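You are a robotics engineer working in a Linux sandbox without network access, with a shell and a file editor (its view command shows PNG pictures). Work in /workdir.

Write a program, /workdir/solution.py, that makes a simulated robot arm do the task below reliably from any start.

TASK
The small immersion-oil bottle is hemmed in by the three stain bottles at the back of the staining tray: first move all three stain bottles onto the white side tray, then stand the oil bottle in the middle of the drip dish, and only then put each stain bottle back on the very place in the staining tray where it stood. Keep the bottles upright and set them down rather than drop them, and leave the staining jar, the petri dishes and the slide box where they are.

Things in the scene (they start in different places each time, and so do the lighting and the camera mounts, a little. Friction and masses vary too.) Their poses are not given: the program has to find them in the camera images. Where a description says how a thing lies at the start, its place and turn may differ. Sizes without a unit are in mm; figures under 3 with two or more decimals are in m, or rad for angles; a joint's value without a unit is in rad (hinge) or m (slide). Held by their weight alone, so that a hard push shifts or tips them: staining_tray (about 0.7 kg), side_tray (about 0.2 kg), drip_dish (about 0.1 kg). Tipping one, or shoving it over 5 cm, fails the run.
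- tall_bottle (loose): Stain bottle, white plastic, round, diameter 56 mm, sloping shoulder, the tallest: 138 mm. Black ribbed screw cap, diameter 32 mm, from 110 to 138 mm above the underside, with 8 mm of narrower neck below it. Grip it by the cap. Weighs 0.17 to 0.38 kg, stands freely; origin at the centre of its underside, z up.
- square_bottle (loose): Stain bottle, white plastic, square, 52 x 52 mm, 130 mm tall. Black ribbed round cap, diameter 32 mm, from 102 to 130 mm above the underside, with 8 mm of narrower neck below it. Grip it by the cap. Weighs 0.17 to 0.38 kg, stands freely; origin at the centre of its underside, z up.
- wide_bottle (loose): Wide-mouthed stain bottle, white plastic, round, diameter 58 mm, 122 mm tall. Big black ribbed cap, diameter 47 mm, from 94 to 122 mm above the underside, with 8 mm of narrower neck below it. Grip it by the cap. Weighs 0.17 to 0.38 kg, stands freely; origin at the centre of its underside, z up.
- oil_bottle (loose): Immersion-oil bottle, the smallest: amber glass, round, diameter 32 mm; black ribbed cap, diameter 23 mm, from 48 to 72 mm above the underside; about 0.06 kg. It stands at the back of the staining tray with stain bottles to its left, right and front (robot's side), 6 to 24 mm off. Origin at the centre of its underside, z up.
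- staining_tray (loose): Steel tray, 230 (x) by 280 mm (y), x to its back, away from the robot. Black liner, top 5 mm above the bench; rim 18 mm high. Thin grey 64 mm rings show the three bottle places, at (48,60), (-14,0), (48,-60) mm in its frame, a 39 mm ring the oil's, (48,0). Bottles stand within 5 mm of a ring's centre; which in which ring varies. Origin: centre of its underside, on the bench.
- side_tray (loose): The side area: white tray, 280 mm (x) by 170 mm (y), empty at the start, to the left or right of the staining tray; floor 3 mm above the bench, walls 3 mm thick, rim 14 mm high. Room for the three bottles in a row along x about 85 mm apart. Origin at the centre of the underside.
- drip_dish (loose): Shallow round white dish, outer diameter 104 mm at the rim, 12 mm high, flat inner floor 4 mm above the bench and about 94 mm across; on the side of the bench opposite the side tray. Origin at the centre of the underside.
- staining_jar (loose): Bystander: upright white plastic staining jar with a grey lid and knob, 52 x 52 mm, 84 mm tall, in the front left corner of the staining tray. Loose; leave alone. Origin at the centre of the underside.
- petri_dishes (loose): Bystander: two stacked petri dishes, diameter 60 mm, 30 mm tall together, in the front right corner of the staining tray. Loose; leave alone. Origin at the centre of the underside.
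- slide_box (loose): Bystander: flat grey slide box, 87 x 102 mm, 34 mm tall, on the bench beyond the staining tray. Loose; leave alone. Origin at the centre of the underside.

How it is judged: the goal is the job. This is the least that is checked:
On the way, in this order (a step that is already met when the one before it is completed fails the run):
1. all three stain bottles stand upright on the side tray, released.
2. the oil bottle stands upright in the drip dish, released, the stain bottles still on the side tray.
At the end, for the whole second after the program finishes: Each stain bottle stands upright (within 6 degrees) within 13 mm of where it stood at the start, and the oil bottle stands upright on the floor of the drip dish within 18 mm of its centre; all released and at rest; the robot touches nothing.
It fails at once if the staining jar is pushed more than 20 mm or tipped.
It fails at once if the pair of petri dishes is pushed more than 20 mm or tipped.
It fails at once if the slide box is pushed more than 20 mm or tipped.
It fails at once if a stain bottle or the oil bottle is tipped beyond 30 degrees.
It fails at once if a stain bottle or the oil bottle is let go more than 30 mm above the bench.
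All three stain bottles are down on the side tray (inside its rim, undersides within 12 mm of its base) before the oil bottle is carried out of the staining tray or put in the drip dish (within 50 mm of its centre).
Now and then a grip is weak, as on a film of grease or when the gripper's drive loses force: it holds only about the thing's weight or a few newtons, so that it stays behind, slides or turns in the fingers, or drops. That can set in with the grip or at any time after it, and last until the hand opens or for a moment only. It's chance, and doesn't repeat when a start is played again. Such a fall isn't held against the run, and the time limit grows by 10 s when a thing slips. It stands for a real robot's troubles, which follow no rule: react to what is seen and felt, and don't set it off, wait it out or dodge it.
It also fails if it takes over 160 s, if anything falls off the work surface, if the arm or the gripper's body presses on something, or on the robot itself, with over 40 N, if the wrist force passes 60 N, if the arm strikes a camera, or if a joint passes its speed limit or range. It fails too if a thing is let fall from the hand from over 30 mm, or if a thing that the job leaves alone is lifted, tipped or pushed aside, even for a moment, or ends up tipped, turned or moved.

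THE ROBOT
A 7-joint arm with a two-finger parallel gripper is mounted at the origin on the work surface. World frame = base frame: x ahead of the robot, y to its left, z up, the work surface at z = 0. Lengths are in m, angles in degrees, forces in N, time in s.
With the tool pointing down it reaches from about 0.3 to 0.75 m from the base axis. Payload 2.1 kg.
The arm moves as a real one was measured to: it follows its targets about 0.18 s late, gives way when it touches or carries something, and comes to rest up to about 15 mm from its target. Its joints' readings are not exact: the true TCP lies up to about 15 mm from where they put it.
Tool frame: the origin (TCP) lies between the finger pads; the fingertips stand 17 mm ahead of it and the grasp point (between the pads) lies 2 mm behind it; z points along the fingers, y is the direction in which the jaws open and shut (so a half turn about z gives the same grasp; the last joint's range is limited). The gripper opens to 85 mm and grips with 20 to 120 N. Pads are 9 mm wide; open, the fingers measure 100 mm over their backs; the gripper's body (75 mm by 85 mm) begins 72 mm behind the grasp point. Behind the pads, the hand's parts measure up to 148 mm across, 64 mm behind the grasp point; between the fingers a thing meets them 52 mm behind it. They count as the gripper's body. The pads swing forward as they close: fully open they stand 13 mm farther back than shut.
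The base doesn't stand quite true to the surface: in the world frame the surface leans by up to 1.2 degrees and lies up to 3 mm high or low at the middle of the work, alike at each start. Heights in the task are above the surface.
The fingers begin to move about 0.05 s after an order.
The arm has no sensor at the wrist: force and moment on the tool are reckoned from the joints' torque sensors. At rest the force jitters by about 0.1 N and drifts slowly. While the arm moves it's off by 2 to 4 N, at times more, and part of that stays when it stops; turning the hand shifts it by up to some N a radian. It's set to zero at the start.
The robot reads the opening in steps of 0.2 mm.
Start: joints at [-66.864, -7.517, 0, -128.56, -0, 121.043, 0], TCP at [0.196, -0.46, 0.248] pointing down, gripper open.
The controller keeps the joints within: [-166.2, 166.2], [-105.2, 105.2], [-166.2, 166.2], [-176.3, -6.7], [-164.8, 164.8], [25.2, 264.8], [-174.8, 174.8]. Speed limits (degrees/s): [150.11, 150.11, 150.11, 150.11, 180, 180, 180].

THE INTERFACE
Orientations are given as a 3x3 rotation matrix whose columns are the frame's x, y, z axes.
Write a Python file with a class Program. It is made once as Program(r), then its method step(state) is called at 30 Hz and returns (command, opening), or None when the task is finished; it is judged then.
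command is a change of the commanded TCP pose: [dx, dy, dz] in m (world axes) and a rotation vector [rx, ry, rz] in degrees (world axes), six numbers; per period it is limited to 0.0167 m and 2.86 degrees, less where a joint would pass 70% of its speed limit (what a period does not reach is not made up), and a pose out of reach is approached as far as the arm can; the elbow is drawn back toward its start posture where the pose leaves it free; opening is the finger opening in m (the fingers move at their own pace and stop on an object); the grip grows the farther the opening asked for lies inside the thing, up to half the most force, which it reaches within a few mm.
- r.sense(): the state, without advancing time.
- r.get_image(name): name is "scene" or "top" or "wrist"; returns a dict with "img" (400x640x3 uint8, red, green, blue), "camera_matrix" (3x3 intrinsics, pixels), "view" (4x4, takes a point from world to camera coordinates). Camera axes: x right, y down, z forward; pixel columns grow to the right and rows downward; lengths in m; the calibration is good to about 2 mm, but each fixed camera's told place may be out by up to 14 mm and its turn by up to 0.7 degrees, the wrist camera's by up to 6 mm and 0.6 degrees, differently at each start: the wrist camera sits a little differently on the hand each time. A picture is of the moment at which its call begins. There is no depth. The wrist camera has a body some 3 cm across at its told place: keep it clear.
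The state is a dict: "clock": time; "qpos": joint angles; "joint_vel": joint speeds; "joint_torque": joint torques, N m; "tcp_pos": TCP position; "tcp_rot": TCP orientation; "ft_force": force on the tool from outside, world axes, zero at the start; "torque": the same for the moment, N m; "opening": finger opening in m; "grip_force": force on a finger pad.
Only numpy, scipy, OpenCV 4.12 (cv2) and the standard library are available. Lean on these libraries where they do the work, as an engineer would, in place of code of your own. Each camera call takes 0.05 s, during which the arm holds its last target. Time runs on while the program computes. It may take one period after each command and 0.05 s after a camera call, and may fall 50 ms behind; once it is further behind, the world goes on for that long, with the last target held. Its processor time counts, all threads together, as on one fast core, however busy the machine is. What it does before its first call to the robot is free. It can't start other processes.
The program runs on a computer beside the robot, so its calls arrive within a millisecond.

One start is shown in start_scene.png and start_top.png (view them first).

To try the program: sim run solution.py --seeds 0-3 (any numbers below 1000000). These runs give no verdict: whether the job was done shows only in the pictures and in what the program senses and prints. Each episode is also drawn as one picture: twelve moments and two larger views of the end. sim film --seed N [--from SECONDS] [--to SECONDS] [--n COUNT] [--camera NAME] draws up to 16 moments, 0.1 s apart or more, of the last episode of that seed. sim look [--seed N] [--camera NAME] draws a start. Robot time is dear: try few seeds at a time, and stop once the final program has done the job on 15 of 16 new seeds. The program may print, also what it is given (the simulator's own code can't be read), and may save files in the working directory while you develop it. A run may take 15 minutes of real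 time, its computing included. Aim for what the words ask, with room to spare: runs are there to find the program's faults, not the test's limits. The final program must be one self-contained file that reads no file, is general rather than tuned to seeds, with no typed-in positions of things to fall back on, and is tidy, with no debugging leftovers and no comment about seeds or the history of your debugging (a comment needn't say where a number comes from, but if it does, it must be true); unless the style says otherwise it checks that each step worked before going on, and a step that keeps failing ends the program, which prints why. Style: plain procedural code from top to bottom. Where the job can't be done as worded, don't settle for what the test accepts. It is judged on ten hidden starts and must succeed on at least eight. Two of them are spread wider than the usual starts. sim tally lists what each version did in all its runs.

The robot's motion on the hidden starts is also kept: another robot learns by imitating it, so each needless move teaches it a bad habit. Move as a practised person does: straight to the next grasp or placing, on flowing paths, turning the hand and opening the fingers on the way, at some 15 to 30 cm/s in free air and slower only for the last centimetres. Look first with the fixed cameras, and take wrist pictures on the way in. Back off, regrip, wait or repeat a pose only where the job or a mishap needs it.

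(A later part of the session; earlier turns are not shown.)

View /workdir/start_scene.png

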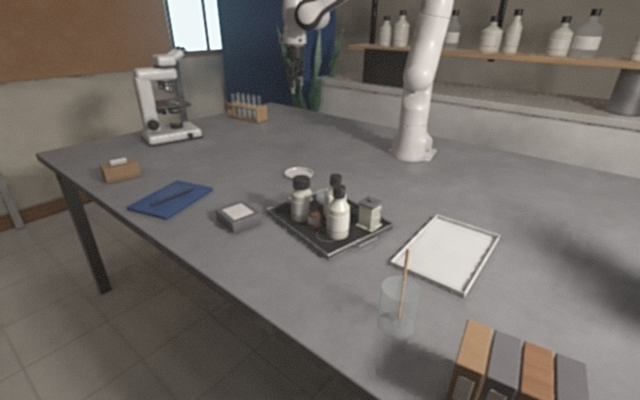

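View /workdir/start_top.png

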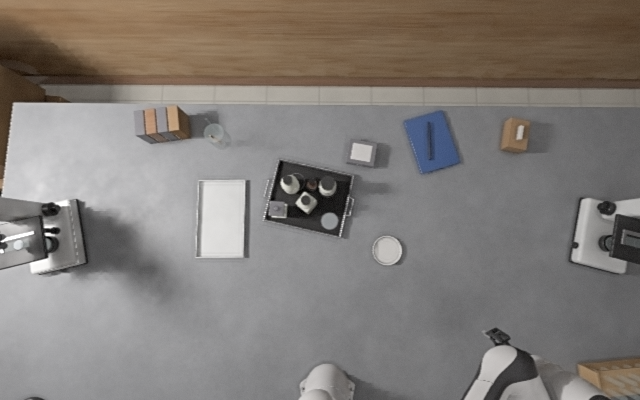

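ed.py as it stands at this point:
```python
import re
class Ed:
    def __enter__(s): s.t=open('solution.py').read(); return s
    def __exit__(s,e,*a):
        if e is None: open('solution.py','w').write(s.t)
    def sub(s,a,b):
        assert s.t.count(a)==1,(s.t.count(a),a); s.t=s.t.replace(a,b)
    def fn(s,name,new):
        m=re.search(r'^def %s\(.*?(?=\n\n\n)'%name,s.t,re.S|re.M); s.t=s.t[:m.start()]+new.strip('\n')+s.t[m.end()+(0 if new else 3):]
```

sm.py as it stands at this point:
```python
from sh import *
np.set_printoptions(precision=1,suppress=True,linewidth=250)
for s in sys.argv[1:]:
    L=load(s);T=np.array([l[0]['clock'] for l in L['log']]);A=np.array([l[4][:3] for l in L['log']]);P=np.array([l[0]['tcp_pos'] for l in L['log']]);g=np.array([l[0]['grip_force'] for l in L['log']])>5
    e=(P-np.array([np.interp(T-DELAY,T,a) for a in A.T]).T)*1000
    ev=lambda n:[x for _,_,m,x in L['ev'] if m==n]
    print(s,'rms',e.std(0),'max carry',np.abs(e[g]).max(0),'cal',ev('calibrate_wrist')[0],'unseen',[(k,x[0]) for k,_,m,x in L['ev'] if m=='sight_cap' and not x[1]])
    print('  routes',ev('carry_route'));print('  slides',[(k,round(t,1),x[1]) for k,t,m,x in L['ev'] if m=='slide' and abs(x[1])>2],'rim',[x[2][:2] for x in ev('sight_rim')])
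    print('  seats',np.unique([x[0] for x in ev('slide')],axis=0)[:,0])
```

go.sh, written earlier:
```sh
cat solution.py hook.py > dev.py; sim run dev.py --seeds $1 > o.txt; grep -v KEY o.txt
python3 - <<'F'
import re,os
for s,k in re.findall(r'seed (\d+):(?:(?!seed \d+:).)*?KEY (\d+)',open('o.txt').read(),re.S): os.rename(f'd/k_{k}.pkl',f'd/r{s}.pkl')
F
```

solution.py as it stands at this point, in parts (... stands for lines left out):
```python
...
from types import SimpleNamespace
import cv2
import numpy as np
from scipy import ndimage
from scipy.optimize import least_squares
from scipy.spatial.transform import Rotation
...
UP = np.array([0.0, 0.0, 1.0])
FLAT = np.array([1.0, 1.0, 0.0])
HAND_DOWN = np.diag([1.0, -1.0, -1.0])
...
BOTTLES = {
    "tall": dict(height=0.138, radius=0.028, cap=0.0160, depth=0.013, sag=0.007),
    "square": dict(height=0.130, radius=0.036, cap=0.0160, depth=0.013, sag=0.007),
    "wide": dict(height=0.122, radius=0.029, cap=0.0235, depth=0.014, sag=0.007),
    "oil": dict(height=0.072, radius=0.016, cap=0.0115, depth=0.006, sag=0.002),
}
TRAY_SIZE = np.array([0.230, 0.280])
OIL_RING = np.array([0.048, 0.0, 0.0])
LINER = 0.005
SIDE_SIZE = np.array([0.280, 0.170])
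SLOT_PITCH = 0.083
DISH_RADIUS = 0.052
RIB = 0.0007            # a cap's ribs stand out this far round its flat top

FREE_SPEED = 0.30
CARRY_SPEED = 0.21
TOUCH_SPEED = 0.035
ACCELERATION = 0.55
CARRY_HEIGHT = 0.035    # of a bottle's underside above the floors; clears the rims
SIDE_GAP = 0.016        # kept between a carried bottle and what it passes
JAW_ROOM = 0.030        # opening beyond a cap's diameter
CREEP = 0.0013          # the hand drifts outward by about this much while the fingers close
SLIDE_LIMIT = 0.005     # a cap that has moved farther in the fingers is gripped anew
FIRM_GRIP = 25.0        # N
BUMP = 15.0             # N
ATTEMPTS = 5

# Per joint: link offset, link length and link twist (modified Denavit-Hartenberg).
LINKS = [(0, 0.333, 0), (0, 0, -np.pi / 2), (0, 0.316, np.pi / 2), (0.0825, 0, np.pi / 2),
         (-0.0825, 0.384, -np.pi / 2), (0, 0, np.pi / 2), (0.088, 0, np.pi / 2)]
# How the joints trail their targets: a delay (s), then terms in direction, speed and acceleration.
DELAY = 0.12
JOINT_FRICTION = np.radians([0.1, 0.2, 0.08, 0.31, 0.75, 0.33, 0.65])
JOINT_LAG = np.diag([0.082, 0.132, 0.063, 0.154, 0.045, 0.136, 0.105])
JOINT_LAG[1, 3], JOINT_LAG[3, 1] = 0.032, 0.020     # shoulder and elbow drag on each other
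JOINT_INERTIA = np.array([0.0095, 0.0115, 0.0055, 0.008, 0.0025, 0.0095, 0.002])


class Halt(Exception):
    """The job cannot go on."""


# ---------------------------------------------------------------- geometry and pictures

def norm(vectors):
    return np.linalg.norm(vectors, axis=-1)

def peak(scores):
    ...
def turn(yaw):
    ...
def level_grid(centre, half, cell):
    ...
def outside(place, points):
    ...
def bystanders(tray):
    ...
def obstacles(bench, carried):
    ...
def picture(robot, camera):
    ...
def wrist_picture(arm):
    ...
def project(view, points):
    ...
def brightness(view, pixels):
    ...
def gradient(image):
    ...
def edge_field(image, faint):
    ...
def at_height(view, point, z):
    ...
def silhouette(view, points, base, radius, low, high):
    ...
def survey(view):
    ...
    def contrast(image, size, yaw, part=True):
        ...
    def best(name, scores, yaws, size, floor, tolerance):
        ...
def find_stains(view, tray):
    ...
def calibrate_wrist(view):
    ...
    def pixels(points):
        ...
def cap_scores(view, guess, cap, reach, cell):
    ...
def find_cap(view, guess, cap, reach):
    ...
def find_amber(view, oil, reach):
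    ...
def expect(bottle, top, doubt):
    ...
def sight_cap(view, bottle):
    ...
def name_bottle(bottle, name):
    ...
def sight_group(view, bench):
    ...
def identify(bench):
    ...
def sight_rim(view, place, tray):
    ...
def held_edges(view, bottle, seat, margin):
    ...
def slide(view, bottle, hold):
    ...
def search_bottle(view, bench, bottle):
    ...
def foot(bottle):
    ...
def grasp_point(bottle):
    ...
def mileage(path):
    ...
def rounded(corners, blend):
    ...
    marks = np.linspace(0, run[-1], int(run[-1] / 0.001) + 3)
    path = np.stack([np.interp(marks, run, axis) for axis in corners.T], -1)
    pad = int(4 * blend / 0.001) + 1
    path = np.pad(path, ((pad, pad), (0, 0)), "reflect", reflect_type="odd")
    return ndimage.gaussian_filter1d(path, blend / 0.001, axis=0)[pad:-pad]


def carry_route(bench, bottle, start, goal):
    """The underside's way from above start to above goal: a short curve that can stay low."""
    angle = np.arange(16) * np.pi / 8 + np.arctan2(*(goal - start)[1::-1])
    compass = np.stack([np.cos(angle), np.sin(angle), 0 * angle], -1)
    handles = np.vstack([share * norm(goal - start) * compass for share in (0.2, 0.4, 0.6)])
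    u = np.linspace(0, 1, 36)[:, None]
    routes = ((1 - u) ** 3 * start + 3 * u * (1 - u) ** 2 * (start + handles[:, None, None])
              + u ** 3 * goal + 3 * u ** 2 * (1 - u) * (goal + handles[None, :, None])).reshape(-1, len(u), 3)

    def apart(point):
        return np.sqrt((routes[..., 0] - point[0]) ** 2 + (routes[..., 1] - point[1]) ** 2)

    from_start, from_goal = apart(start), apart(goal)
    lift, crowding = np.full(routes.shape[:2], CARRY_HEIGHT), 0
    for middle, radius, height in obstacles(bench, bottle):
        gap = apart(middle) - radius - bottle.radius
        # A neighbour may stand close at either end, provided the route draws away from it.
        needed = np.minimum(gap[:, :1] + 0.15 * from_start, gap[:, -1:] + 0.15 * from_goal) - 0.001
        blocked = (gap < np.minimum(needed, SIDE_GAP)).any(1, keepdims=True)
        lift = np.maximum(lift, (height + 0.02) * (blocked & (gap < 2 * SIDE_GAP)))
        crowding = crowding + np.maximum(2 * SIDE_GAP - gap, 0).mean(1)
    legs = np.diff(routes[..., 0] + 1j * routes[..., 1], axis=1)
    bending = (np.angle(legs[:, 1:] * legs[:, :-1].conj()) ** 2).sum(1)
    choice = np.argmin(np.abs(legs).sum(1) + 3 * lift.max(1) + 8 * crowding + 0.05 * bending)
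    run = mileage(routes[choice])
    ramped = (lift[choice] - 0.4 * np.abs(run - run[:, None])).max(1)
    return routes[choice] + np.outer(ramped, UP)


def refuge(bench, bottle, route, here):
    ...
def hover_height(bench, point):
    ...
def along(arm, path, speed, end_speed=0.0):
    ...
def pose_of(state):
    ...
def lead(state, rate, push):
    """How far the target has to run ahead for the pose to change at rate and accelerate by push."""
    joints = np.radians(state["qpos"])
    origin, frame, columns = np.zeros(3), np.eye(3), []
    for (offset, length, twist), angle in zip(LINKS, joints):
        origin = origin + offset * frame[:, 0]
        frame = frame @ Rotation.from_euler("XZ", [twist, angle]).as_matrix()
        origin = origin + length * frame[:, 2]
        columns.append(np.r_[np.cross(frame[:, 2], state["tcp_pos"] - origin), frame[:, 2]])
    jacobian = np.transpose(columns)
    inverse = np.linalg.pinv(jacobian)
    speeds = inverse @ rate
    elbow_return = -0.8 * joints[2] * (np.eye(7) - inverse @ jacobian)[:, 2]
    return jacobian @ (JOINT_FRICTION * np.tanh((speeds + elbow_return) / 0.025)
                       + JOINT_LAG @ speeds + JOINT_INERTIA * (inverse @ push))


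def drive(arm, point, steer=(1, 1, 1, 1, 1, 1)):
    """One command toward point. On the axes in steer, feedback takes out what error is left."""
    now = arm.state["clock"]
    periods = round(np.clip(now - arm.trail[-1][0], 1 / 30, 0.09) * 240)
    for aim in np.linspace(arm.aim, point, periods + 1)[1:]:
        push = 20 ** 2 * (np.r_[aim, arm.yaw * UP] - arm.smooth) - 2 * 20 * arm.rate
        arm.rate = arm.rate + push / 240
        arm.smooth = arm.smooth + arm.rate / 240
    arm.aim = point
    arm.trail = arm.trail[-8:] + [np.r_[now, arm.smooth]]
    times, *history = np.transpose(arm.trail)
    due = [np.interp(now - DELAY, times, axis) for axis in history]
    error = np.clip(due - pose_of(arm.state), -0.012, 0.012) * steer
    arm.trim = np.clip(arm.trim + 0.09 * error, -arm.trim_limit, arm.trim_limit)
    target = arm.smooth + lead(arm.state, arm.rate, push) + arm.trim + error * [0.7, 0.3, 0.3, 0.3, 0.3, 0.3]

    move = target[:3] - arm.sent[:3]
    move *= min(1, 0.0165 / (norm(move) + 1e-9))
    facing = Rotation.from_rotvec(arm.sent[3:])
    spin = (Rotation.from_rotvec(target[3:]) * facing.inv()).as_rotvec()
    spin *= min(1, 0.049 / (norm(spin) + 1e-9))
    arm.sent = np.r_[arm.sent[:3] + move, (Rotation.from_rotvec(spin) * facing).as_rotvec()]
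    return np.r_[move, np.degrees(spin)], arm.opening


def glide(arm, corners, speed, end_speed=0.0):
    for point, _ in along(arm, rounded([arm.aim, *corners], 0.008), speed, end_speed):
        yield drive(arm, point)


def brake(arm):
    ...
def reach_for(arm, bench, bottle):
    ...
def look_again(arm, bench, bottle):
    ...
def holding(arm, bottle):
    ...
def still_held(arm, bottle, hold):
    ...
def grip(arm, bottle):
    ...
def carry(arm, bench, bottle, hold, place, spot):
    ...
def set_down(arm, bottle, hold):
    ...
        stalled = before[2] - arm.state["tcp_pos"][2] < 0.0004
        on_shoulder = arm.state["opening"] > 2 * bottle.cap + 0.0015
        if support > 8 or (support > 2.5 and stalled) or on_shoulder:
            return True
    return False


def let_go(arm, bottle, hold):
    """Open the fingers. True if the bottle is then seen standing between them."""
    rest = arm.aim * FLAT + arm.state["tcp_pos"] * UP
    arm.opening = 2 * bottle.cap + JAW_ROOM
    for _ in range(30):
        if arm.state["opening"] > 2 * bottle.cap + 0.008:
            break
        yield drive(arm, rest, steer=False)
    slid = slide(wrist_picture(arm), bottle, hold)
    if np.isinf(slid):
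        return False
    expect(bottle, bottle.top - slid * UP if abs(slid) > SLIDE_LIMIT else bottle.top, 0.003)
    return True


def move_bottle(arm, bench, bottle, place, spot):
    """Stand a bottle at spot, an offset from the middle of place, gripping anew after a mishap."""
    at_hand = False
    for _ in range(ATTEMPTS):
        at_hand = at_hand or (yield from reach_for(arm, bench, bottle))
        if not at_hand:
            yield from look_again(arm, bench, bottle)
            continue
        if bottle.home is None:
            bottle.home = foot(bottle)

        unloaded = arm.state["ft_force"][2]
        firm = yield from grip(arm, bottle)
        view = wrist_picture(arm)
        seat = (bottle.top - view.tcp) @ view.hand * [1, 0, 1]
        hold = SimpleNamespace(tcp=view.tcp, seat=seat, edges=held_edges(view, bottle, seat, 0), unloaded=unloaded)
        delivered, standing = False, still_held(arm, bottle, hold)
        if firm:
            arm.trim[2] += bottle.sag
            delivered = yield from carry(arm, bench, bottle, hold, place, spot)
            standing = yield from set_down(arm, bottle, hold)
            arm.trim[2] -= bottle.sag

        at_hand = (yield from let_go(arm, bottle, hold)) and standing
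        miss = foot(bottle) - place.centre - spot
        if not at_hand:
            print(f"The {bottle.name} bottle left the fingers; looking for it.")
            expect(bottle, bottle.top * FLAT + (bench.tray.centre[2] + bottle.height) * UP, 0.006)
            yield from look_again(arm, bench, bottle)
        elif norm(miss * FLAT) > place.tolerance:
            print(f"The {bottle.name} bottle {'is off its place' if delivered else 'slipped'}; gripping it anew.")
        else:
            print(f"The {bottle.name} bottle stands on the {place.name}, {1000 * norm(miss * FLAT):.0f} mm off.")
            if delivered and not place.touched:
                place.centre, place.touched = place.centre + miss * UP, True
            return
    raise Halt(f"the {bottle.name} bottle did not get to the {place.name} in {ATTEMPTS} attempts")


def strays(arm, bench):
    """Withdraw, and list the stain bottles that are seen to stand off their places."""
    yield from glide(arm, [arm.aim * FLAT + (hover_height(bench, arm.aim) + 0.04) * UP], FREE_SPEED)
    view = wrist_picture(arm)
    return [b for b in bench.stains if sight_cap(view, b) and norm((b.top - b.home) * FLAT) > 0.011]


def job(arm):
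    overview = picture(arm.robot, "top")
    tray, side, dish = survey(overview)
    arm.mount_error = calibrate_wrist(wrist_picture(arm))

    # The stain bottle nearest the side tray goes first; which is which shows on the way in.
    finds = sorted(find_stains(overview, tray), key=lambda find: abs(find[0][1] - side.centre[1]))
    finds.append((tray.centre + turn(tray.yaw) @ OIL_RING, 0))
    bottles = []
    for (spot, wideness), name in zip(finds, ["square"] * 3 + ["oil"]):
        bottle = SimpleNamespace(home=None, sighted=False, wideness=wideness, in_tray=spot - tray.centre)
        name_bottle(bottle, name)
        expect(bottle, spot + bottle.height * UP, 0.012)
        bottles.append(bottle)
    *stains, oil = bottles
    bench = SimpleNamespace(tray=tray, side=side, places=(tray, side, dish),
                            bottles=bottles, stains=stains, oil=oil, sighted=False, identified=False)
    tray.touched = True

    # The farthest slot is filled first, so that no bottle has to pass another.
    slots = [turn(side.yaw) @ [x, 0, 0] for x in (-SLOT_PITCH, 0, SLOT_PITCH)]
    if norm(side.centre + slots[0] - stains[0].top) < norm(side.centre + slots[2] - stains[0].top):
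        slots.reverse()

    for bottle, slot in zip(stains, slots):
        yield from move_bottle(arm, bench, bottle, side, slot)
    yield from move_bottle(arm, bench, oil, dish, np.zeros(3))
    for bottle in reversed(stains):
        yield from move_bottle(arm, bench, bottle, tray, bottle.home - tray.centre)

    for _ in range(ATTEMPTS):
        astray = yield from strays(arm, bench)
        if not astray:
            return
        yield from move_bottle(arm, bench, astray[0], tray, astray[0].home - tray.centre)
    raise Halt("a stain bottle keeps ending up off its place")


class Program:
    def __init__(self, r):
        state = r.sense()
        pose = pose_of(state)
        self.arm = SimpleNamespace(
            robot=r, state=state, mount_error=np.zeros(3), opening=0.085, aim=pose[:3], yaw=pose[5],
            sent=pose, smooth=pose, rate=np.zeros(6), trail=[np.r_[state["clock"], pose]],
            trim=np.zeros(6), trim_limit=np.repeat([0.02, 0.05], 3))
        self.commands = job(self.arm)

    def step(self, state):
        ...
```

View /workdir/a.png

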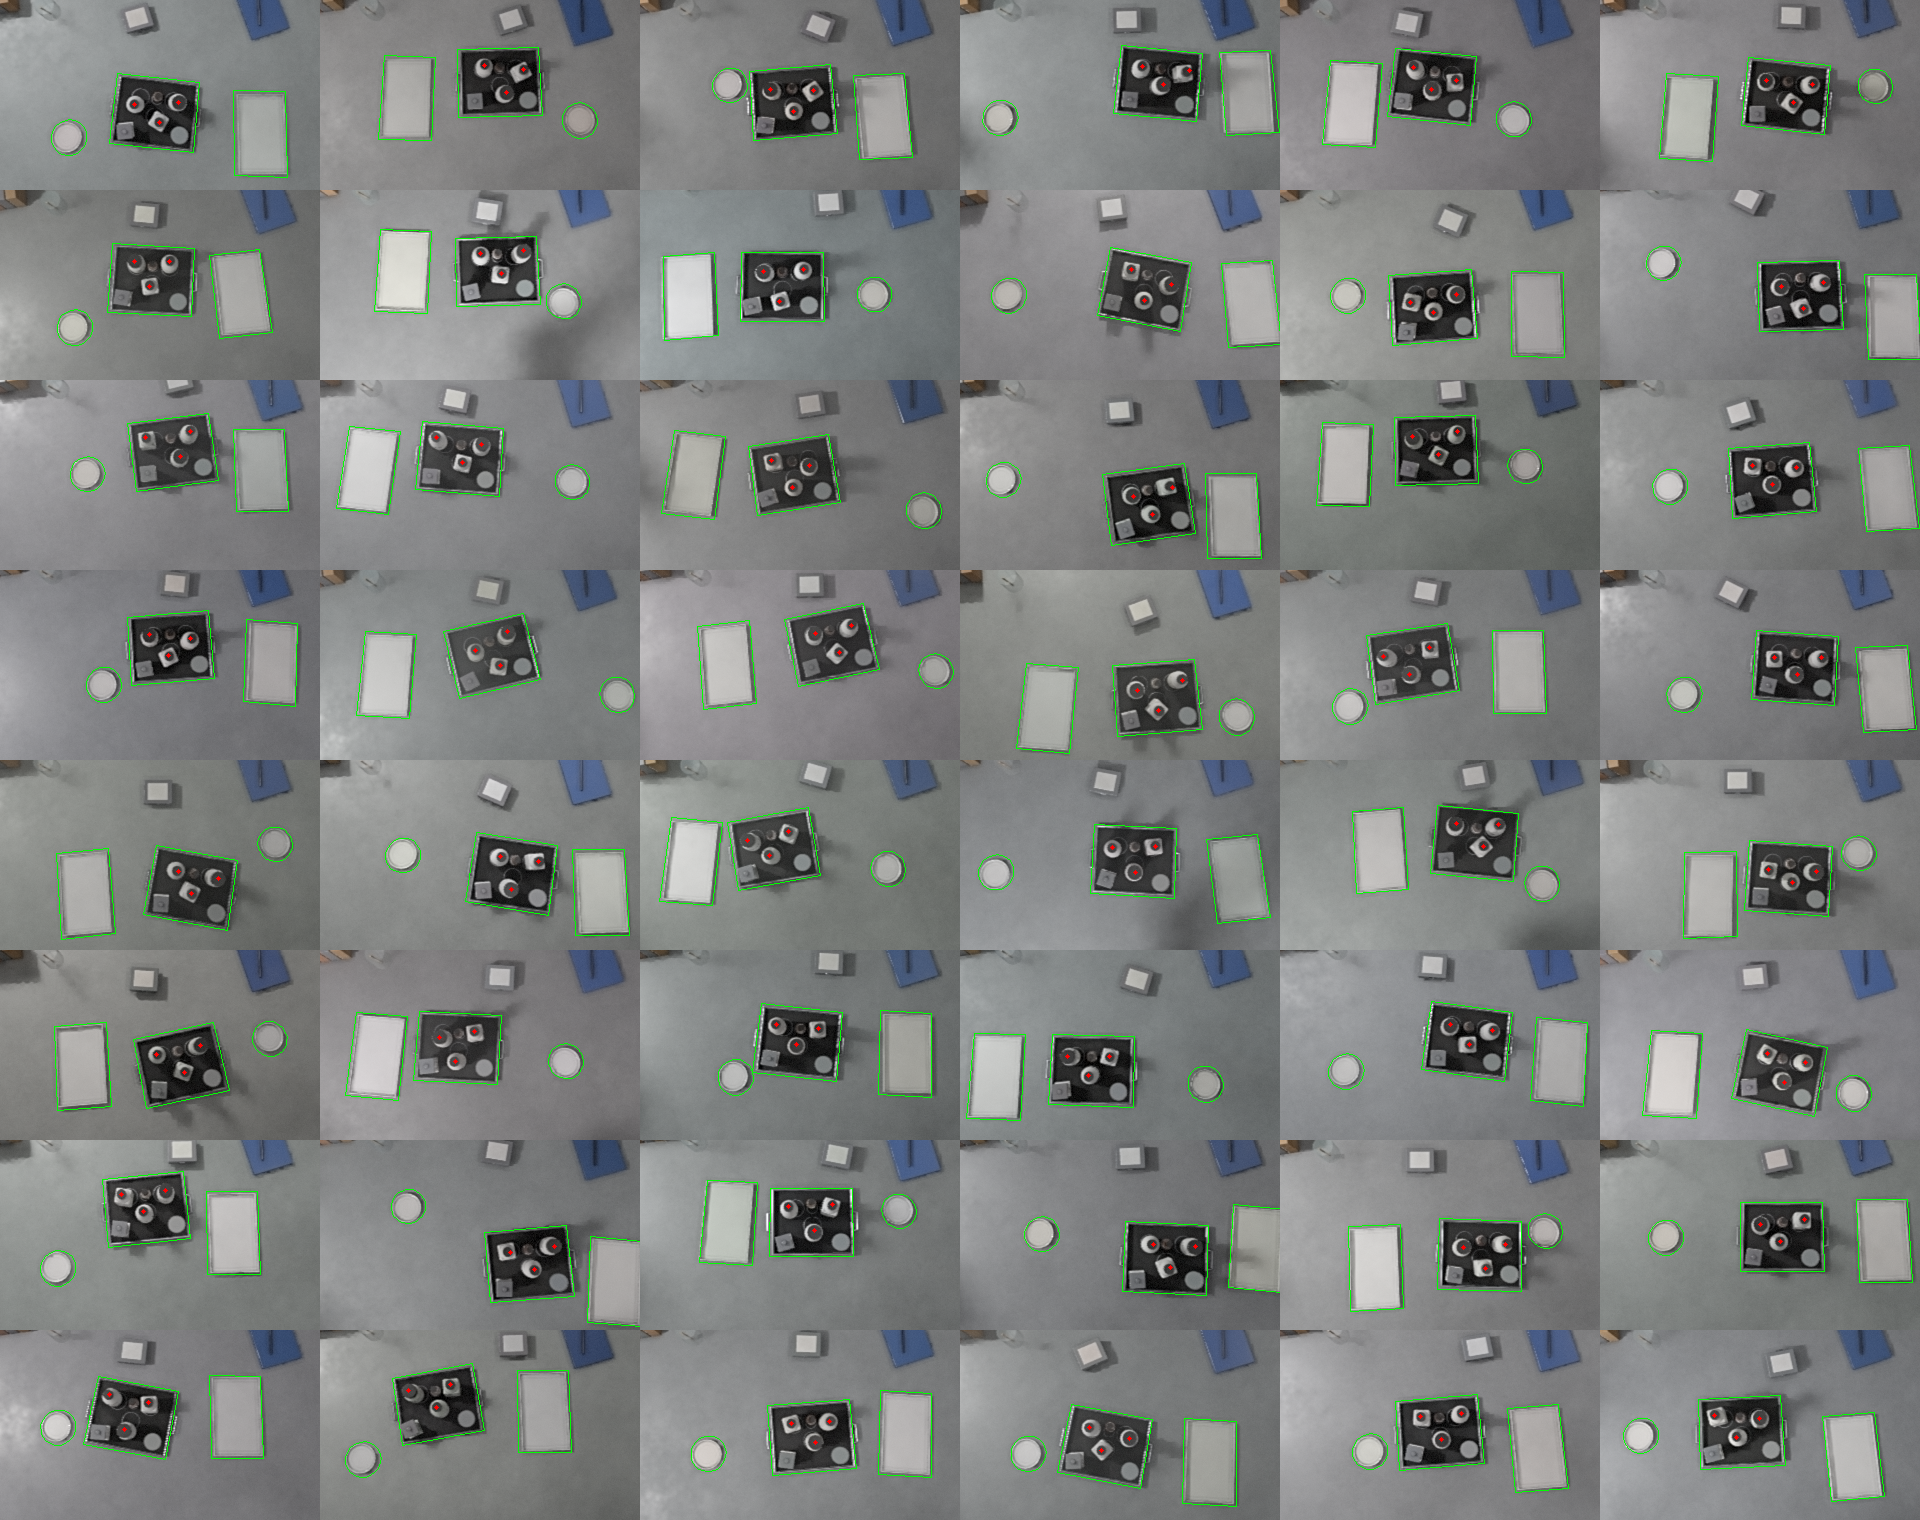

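```bash
cd /workdir; python3 - <<'E'
from ed import Ed
with Ed() as e:
    a=e.t.index("    # The farthest slot is filled first");b=e.t.index("    for bottle, slot in zip(")
    e.t=e.t[:a]+e.t[b:]
    e.sub("zip(stains, slots)","zip(stains, side_slots(side, stains[0].top))")
    e.sub("def carry_route(",'''def side_slots(side, source):
    """Three places on the side tray, as offsets from its middle, ordered so that no bottle coming
    from source passes another: a row, or a zigzag where the row would end at full stretch."""
    lengthwise, crosswise, _ = turn(side.yaw).T
    row = [x * lengthwise for x in (-SLOT_PITCH, 0, SLOT_PITCH)]
    if norm(side.centre + row[2]) < EASY_REACH:
        return row if (source - side.centre) @ lengthwise > 0 else row[::-1]
    inward = -np.sign(side.centre @ crosswise) * SLOT_PITCH / 3 * crosswise
    stride = 0.75 * SLOT_PITCH * lengthwise
    return [row[0] + stride - inward, row[0] + inward, row[0] + 2 * stride + inward]


def carry_route(''')
    e.sub("FREE_SPEED = 0.30","EASY_REACH = 0.765\nFREE_SPEED = 0.30")
    e.sub("inverse = np.linalg.pinv(jacobian)","inverse = jacobian.T @ np.linalg.inv(jacobian @ jacobian.T + 1e-4 * np.eye(6))")
    e.sub("def glide(arm, corners, speed, end_speed=0.0):","def glide(arm, corners, speed):");e.sub("0.008), speed, end_speed)","0.008), speed)")
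    e.sub("def let_go(arm, bottle, hold):","def let_go(arm, bottle, hold, slipped):")
    e.sub("let_go(arm, bottle, hold))","let_go(arm, bottle, hold, not delivered))")
    e.sub("""    expect(bottle, bottle.top - slid * UP if abs(slid) > SLIDE_LIMIT else bottle.top, 0.003)
""","""    # The hand relaxes as it opens, so after a firm grip only a large shift is the bottle's own.
    bottle.sighted = abs(slid) < 2 * SLIDE_LIMIT
    expect(bottle, bottle.top - slid * UP if slipped else bottle.top, 0.003 if bottle.sighted else 0.008)
""")
    e.sub("FIRM_GRIP = 25.0        # N","FIRM_GRIP = 25.0        # N on a pad; less is a failing grip")
    e.sub("BUMP = 15.0             # N","BUMP = 15.0             # N upward on the empty hand; more ends an approach")
    e.sub("0.0095, 0.002])\n","""0.0095, 0.002])
SMOOTHING = 20.0        # bandwidth of the filter on the planned pose, rad/s
STIFFENING = np.array([0.7, 0.3, 0.3, 0.3, 0.3, 0.3])   # proportional gain per pose axis
TRIM_GAIN = 0.09        # integral gain per period
TRIM_LIMIT = np.repeat([0.03, 0.05], 3)
""")
    e.sub("push = 20 ** 2 *","push = SMOOTHING ** 2 *");e.sub("2 * 20 * arm.rate","2 * SMOOTHING * arm.rate")
    e.sub("0.09 * error, -arm.trim_limit, arm.trim_limit","TRIM_GAIN * error, -TRIM_LIMIT, TRIM_LIMIT")
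    e.sub("error * [0.7, 0.3, 0.3, 0.3, 0.3, 0.3]","STIFFENING * error");e.sub(", trim_limit=np.repeat([0.02, 0.05], 3)","")
    e.t=e.t.replace("periods","substeps")
    e.sub('''def job(arm):
''','''def job(arm):
    """The whole task, from the first look to the last check."""
''')
    e.sub("    # The stain bottle nearest the side tray goes first; which is which shows on the way in.\n","    # The stain bottle nearest the side tray goes first. Which is which shows on the way in;\n    # until then each counts as the square one, which is of middle height and the broadest.\n")
E
for s in 203 237 216 244; do bash go.sh $s | grep -v 'drawn\|run$\|stands on.* [0-4] mm'; done; python3 sm.py 203 237 216 244; sed -n 318,470p solution.py
```

```text
seed 203: ran (48.53 s, 0.73 s of it while the program computed)
  peaks (forces smoothed over 0.04 s; joint_speed as a share of its limit): {'wrist_N': 7.74, 'joint_speed': 0.44}
  printed:
seed 237: ran (47.75 s, 0.65 s of it while the program computed)
  peaks (forces smoothed over 0.04 s; joint_speed as a share of its limit): {'wrist_N': 8.73, 'joint_speed': 0.27}
  printed:
seed 216: ran (49.15 s, 0.62 s of it while the program computed)
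  peaks (forces smoothed over 0.04 s; joint_speed as a share of its limit): {'wrist_N': 11.79, 'joint_speed': 0.42}
  printed:
seed 244: ran (48.78 s, 0.57 s of it while the program computed)
  peaks (forces smoothed over 0.04 s; joint_speed as a share of its limit): {'wrist_N': 8.66, 'joint_speed': 0.31}
  printed:
203 rms [2.2 2.5 2.8] max carry [ 5.6  8.2 11.8] cal [-2.6  1.6 -4.9] unseen [(2, 'square')]
  routes [('square', 35, 271, 268), ('wide', 35, 322, 314), ('tall', 35, 419, 381), ('oil', 35, 600, 597), ('tall', 35, 383, 383), ('wide', 35, 330, 318), ('square', 35, 283, 279)]
  slides [(20, 12.5, -2.6), (31, 19.3, -4.4), (54, 34.4, 7.9), (73, 45.9, 2.6)] rim [array([ 557. , -441.8]), array([ 557. , -449.8]), array([ 557. , -451.8]), array([ 557. , -451.8]), array([493. , 444.2]), array([493. , 446.2])]
  seats [-2.5 -2.2 -1.3 -0.5  0.1  0.2  3.1]
237 rms [1.8 2.1 2.2] max carry [5.9 5.6 6.5] cal [-3.3  1.   3.1] unseen []
  routes [('wide', 35, 305, 298), ('tall', 35, 342, 300), ('square', 92, 400, 388), ('oil', 35, 449, 447), ('square', 35, 393, 393), ('tall', 35, 334, 306), ('wide', 35, 305, 301)]
  slides [(10, 6.3, -2.5), (31, 19.2, -3.1), (42, 25.6, 2.5), (52, 33.2, 4.8)] rim [array([ 394.2, -449. ]), array([ 394.2, -451. ]), array([ 394.2, -451. ]), array([632.2, 281. ]), array([636.2, 295. ])]
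  seats [-1.7 -1.6 -0.9 -0.   0.3  0.7  1.5]
216 rms [2.3 2.2 2.3] max carry [5.4 4.9 7.8] cal [ 2.2  3.8 -2.8] unseen [(3, 'square')]
  routes [('wide', 35, 313, 306), ('square', 92, 391, 345), ('tall', 92, 419, 406), ('oil', 35, 347, 345), ('tall', 35, 407, 407), ('square', 35, 390, 348), ('wide', 35, 310, 306)]
  slides [(12, 7.7, -2.8), (35, 20.7, 4.6)] rim [array([563., 358.]), array([571., 362.]), array([ 567., -298.]), array([ 565., -298.])]
  seats [-4.1 -2.2 -1.1 -0.9 -0.6 -0.1  1.1]
244 rms [1.8 2.  2. ] max carry [5.8 6.4 6.8] cal [-2.8  1.8  1.1] unseen [(13, 'wide')]
  routes [('tall', 35, 307, 303), ('wide', 35, 353, 337), ('square', 92, 432, 419), ('oil', 35, 378, 378), ('square', 35, 417, 417), ('wide', 35, 358, 340), ('tall', 35, 313, 312)]
  slides [(10, 6.8, -2.5), (53, 34.0, 2.4)] rim [array([ 513.6, -379.4]), array([ 501.6, -379.4]), array([441.6, 324.6]), array([445.6, 342.6])]
  seats [-1.6 -1.5 -0.8 -0.1  0.1  0.1  1.9]
    grid, patch = level_grid(shoulder, reach + n * cell, cell), level_grid(shoulder, n * cell, cell)
    red, green, _ = cv2.split(np.float32(cv2.remap(view.colour, np.float32(project(view, grid)), None,
                                                   cv2.INTER_LINEAR)))
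    redness = cv2.GaussianBlur((red - green) / (red + green + 20), (0, 0), 1)
    amber = np.clip(redness - np.median(redness), 0.015, 0.07)
    model = (silhouette(view, patch, foot(oil), oil.radius, 0.034, 0.042)
             & ~silhouette(view, patch, foot(oil), oil.cap, 0.051, oil.height))
    score = cv2.matchTemplate(amber, np.float32(model), cv2.TM_CCOEFF_NORMED)
    return grid[n:-n, n:-n][peak(score)] + oil.top - shoulder if score.max() > 0.6 else None


def expect(bottle, top, doubt):
    """Start the estimate of a cap's top afresh; doubt is the uncertainty of its height."""
    bottle.top = top
    bottle.weight = np.diag(1 / np.array([0.03, 0.03, doubt]) ** 2)
    bottle.evidence = bottle.weight @ top


def sight_cap(view, bottle):
    """Refine a standing bottle's top: the height from all views so far, the place from this one."""
    reach = 0.014 if bottle.sighted else 0.028
    seen = find_cap(view, bottle.top, bottle.cap, reach)
    if seen is None or abs(seen[2] - bottle.top[2]) > 0.1 * (view.eye[2] - seen[2]):
        # In shade the oil bottle's small cap is lost against the liner, but its glass still shows.
        seen = find_amber(view, bottle, 1.5 * reach) if bottle.name == "oil" else None
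        if seen is not None:
            bottle.top, bottle.sighted = seen, True
        return seen is not None
    distance = norm(seen - view.eye)
    along_ray = np.outer(seen - view.eye, seen - view.eye) / distance ** 2
    weight = (np.eye(3) - along_ray) / (0.006 * distance) ** 2 + along_ray / (0.03 * distance) ** 2
    bottle.weight = bottle.weight + weight
    bottle.evidence = bottle.evidence + weight @ seen
    bottle.top = at_height(view, seen, np.linalg.solve(bottle.weight, bottle.evidence)[2])
    bottle.sighted = True
    return True


def name_bottle(bottle, name):
    vars(bottle).update(BOTTLES[name], name=name)


def sight_group(view, bench):
    """Match the pattern of the three stain caps, which also tells where the wide one stands."""
    reach, cell = 0.046, 0.002
    slack = cv2.getStructuringElement(cv2.MORPH_ELLIPSE, (13, 13))
    narrow, wide = ([cv2.dilate(cap_scores(view, bottle.top, BOTTLES[name]["cap"], reach, cell)[1], slack)
                     for bottle in bench.stains] for name in ("tall", "wide"))
    totals = np.array([sum(narrow) - narrow[k] + wide[k] + 0.5 * bench.stains[k].wideness for k in range(3)])
    if totals.max() < 0.8:
        return False
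    k = totals.max((1, 2)).argmax()
    name_bottle(bench.stains[k], "wide")
    shift = level_grid(np.zeros(3), reach, cell)[totals[k] > totals.max() - 0.05].mean(0)
    for place in bench.places:
        place.centre = place.centre + shift
    for bottle in bench.bottles:
        expect(bottle, bottle.top * FLAT + shift + (LINER + bottle.height) * UP, 0.012)
        sight_cap(view, bottle)
    bench.sighted = True
    return True


def identify(bench):
    """Tell the tall bottle from the square one, and line the layout up with the bottles."""
    lower, higher = sorted((b for b in bench.stains if b.name != "wide"), key=lambda b: b.top[2])
    name_bottle(lower, "square")
    name_bottle(higher, "tall")
    bench.identified = True
    shift = np.mean([foot(b) - b.in_tray for b in bench.stains], axis=0) - bench.tray.centre
    for place in bench.places:
        place.centre = place.centre + shift
    expect(bench.oil, bench.oil.top * FLAT + (bench.tray.centre[2] + bench.oil.height) * UP, 0.003)


def sight_rim(view, place, tray):
    """Correct the place of the side tray or the dish by its outline, summed over all views so far."""
    cell, reach = 0.002, 15
    if place.votes is None:
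        shifts = level_grid(np.zeros(3), reach * cell, cell)
        place.candidates, place.votes = place.centre + shifts, -(norm(shifts) / 0.06) ** 2
    told = SimpleNamespace(centre=place.candidates[reach, reach], yaw=place.yaw, size=place.size)
    half = (DISH_RADIUS if place.size is None else norm(place.size) / 2) + 0.014
    grid = level_grid(told.centre + 0.009 * UP, half + reach * cell, cell)
    pixels, rim = project(view, grid), outside(told, grid)
    across, down = np.abs(pixels[..., 0] - project(view, view.tcp)[0]), pixels[..., 1]
    behind_hand = (across < 75) & (down > 150) | (across < 110) & (down > 245) | (down > 310)
    clear = np.all((pixels > 2) & (pixels < [637, 397]), axis=-1) & ~behind_hand & (outside(tray, grid) > 0.01)
    if not (clear & (rim > 0)).any():
        return
    plan = brightness(view, pixels)
    white = np.clip(5 * (plan - np.median(plan[clear & (rim > 0)])), 0, 1) - 0.5
    crest = np.clip(16 * cv2.morphologyEx(plan, cv2.MORPH_TOPHAT, np.ones((5, 5))) - 0.6, 0, 2)
    rim = rim[reach:-reach, reach:-reach]
    white_inside = -np.sign(rim) * np.maximum(1 - np.abs(rim) / 0.016, 0)
    lit_rim = np.exp(-((rim + 0.0015) / 0.004) ** 2)
    for seen, model in ((white, white_inside), (crest, lit_rim)):
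        place.votes += cv2.matchTemplate(np.float32(seen * clear), np.float32(model / np.abs(model).sum()),
                                         cv2.TM_CCORR)
    if place.votes.max() > 0.4:
        place.centre = place.candidates[peak(place.votes)]


def held_edges(view, bottle, seat, margin):
    """The edges in the part of the picture that a cap fills whose top is at seat (tool frame)."""
    middle = project(view, view.tcp + view.hand @ (seat + 0.01 * UP))
    size = round(3600 * bottle.cap) + 2 * margin, round(5200 * bottle.cap) + 44 + 2 * margin
    return edge_field(cv2.GaussianBlur(cv2.getRectSubPix(view.grey, size, tuple(middle)), (0, 0), 1.3), 0.15)[..., :2]


def slide(view, bottle, hold):
    """How far a cap has moved along the fingers since the grip; inf if it is not recognised."""
    reach = 20
    edges = held_edges(view, bottle, hold.seat, reach)
    _, score, _, (column, row) = cv2.minMaxLoc(cv2.matchTemplate(edges, hold.edges, cv2.TM_CCORR_NORMED))
    if score < 0.3:
        return np.inf
    # The remembered look follows the light, which changes along the way.
    height, width = hold.edges.shape[:2]
    hold.edges = 0.6 * hold.edges + 0.4 * edges[row:row + height, column:column + width]
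    top, lower = project(view, view.tcp + (hold.seat + np.outer([0, 0.01], UP)) @ view.hand.T)
    return 0.01 * (row - reach) / (lower[1] - top[1])


def search_bottle(view, bench, bottle):
    """Look widely for a bottle that is not where it was thought to be: a cap over a lighter body."""
    grid, score, _ = cap_scores(view, bottle.top, bottle.cap, 0.09, bottle.cap / 11)
    toward = (view.eye - grid) * FLAT
    for share in (0.3, 0.45, 0.6):
        body = grid - share * bottle.height * UP + 0.8 * bottle.radius * toward / norm(toward)[..., None]
        score = score * (brightness(view, project(view, body)) > brightness(view, project(view, grid)) + 0.08)
    for middle, radius, height in obstacles(bench, bottle):
        score[norm((at_height(view, grid, height) - middle) * FLAT) < radius] = 0
    amber = find_amber(view, bottle, 0.09) if bottle is bench.oil else None
    expect(bottle, grid[peak(score)] if amber is None else amber, 0.006)
    return sight_cap(view, bottle)


# ---------------------------------------------------------------- paths

def foot(bottle):
    return bottle.top - bottle.height * UP


def grasp_point(bottle):
    return bottle.top - [CREEP, 0, bottle.depth]


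def mileage(path):
    return np.r_[0, np.cumsum(norm(np.diff(path, axis=0)) + 1e-7)]


def rounded(corners, blend):
```

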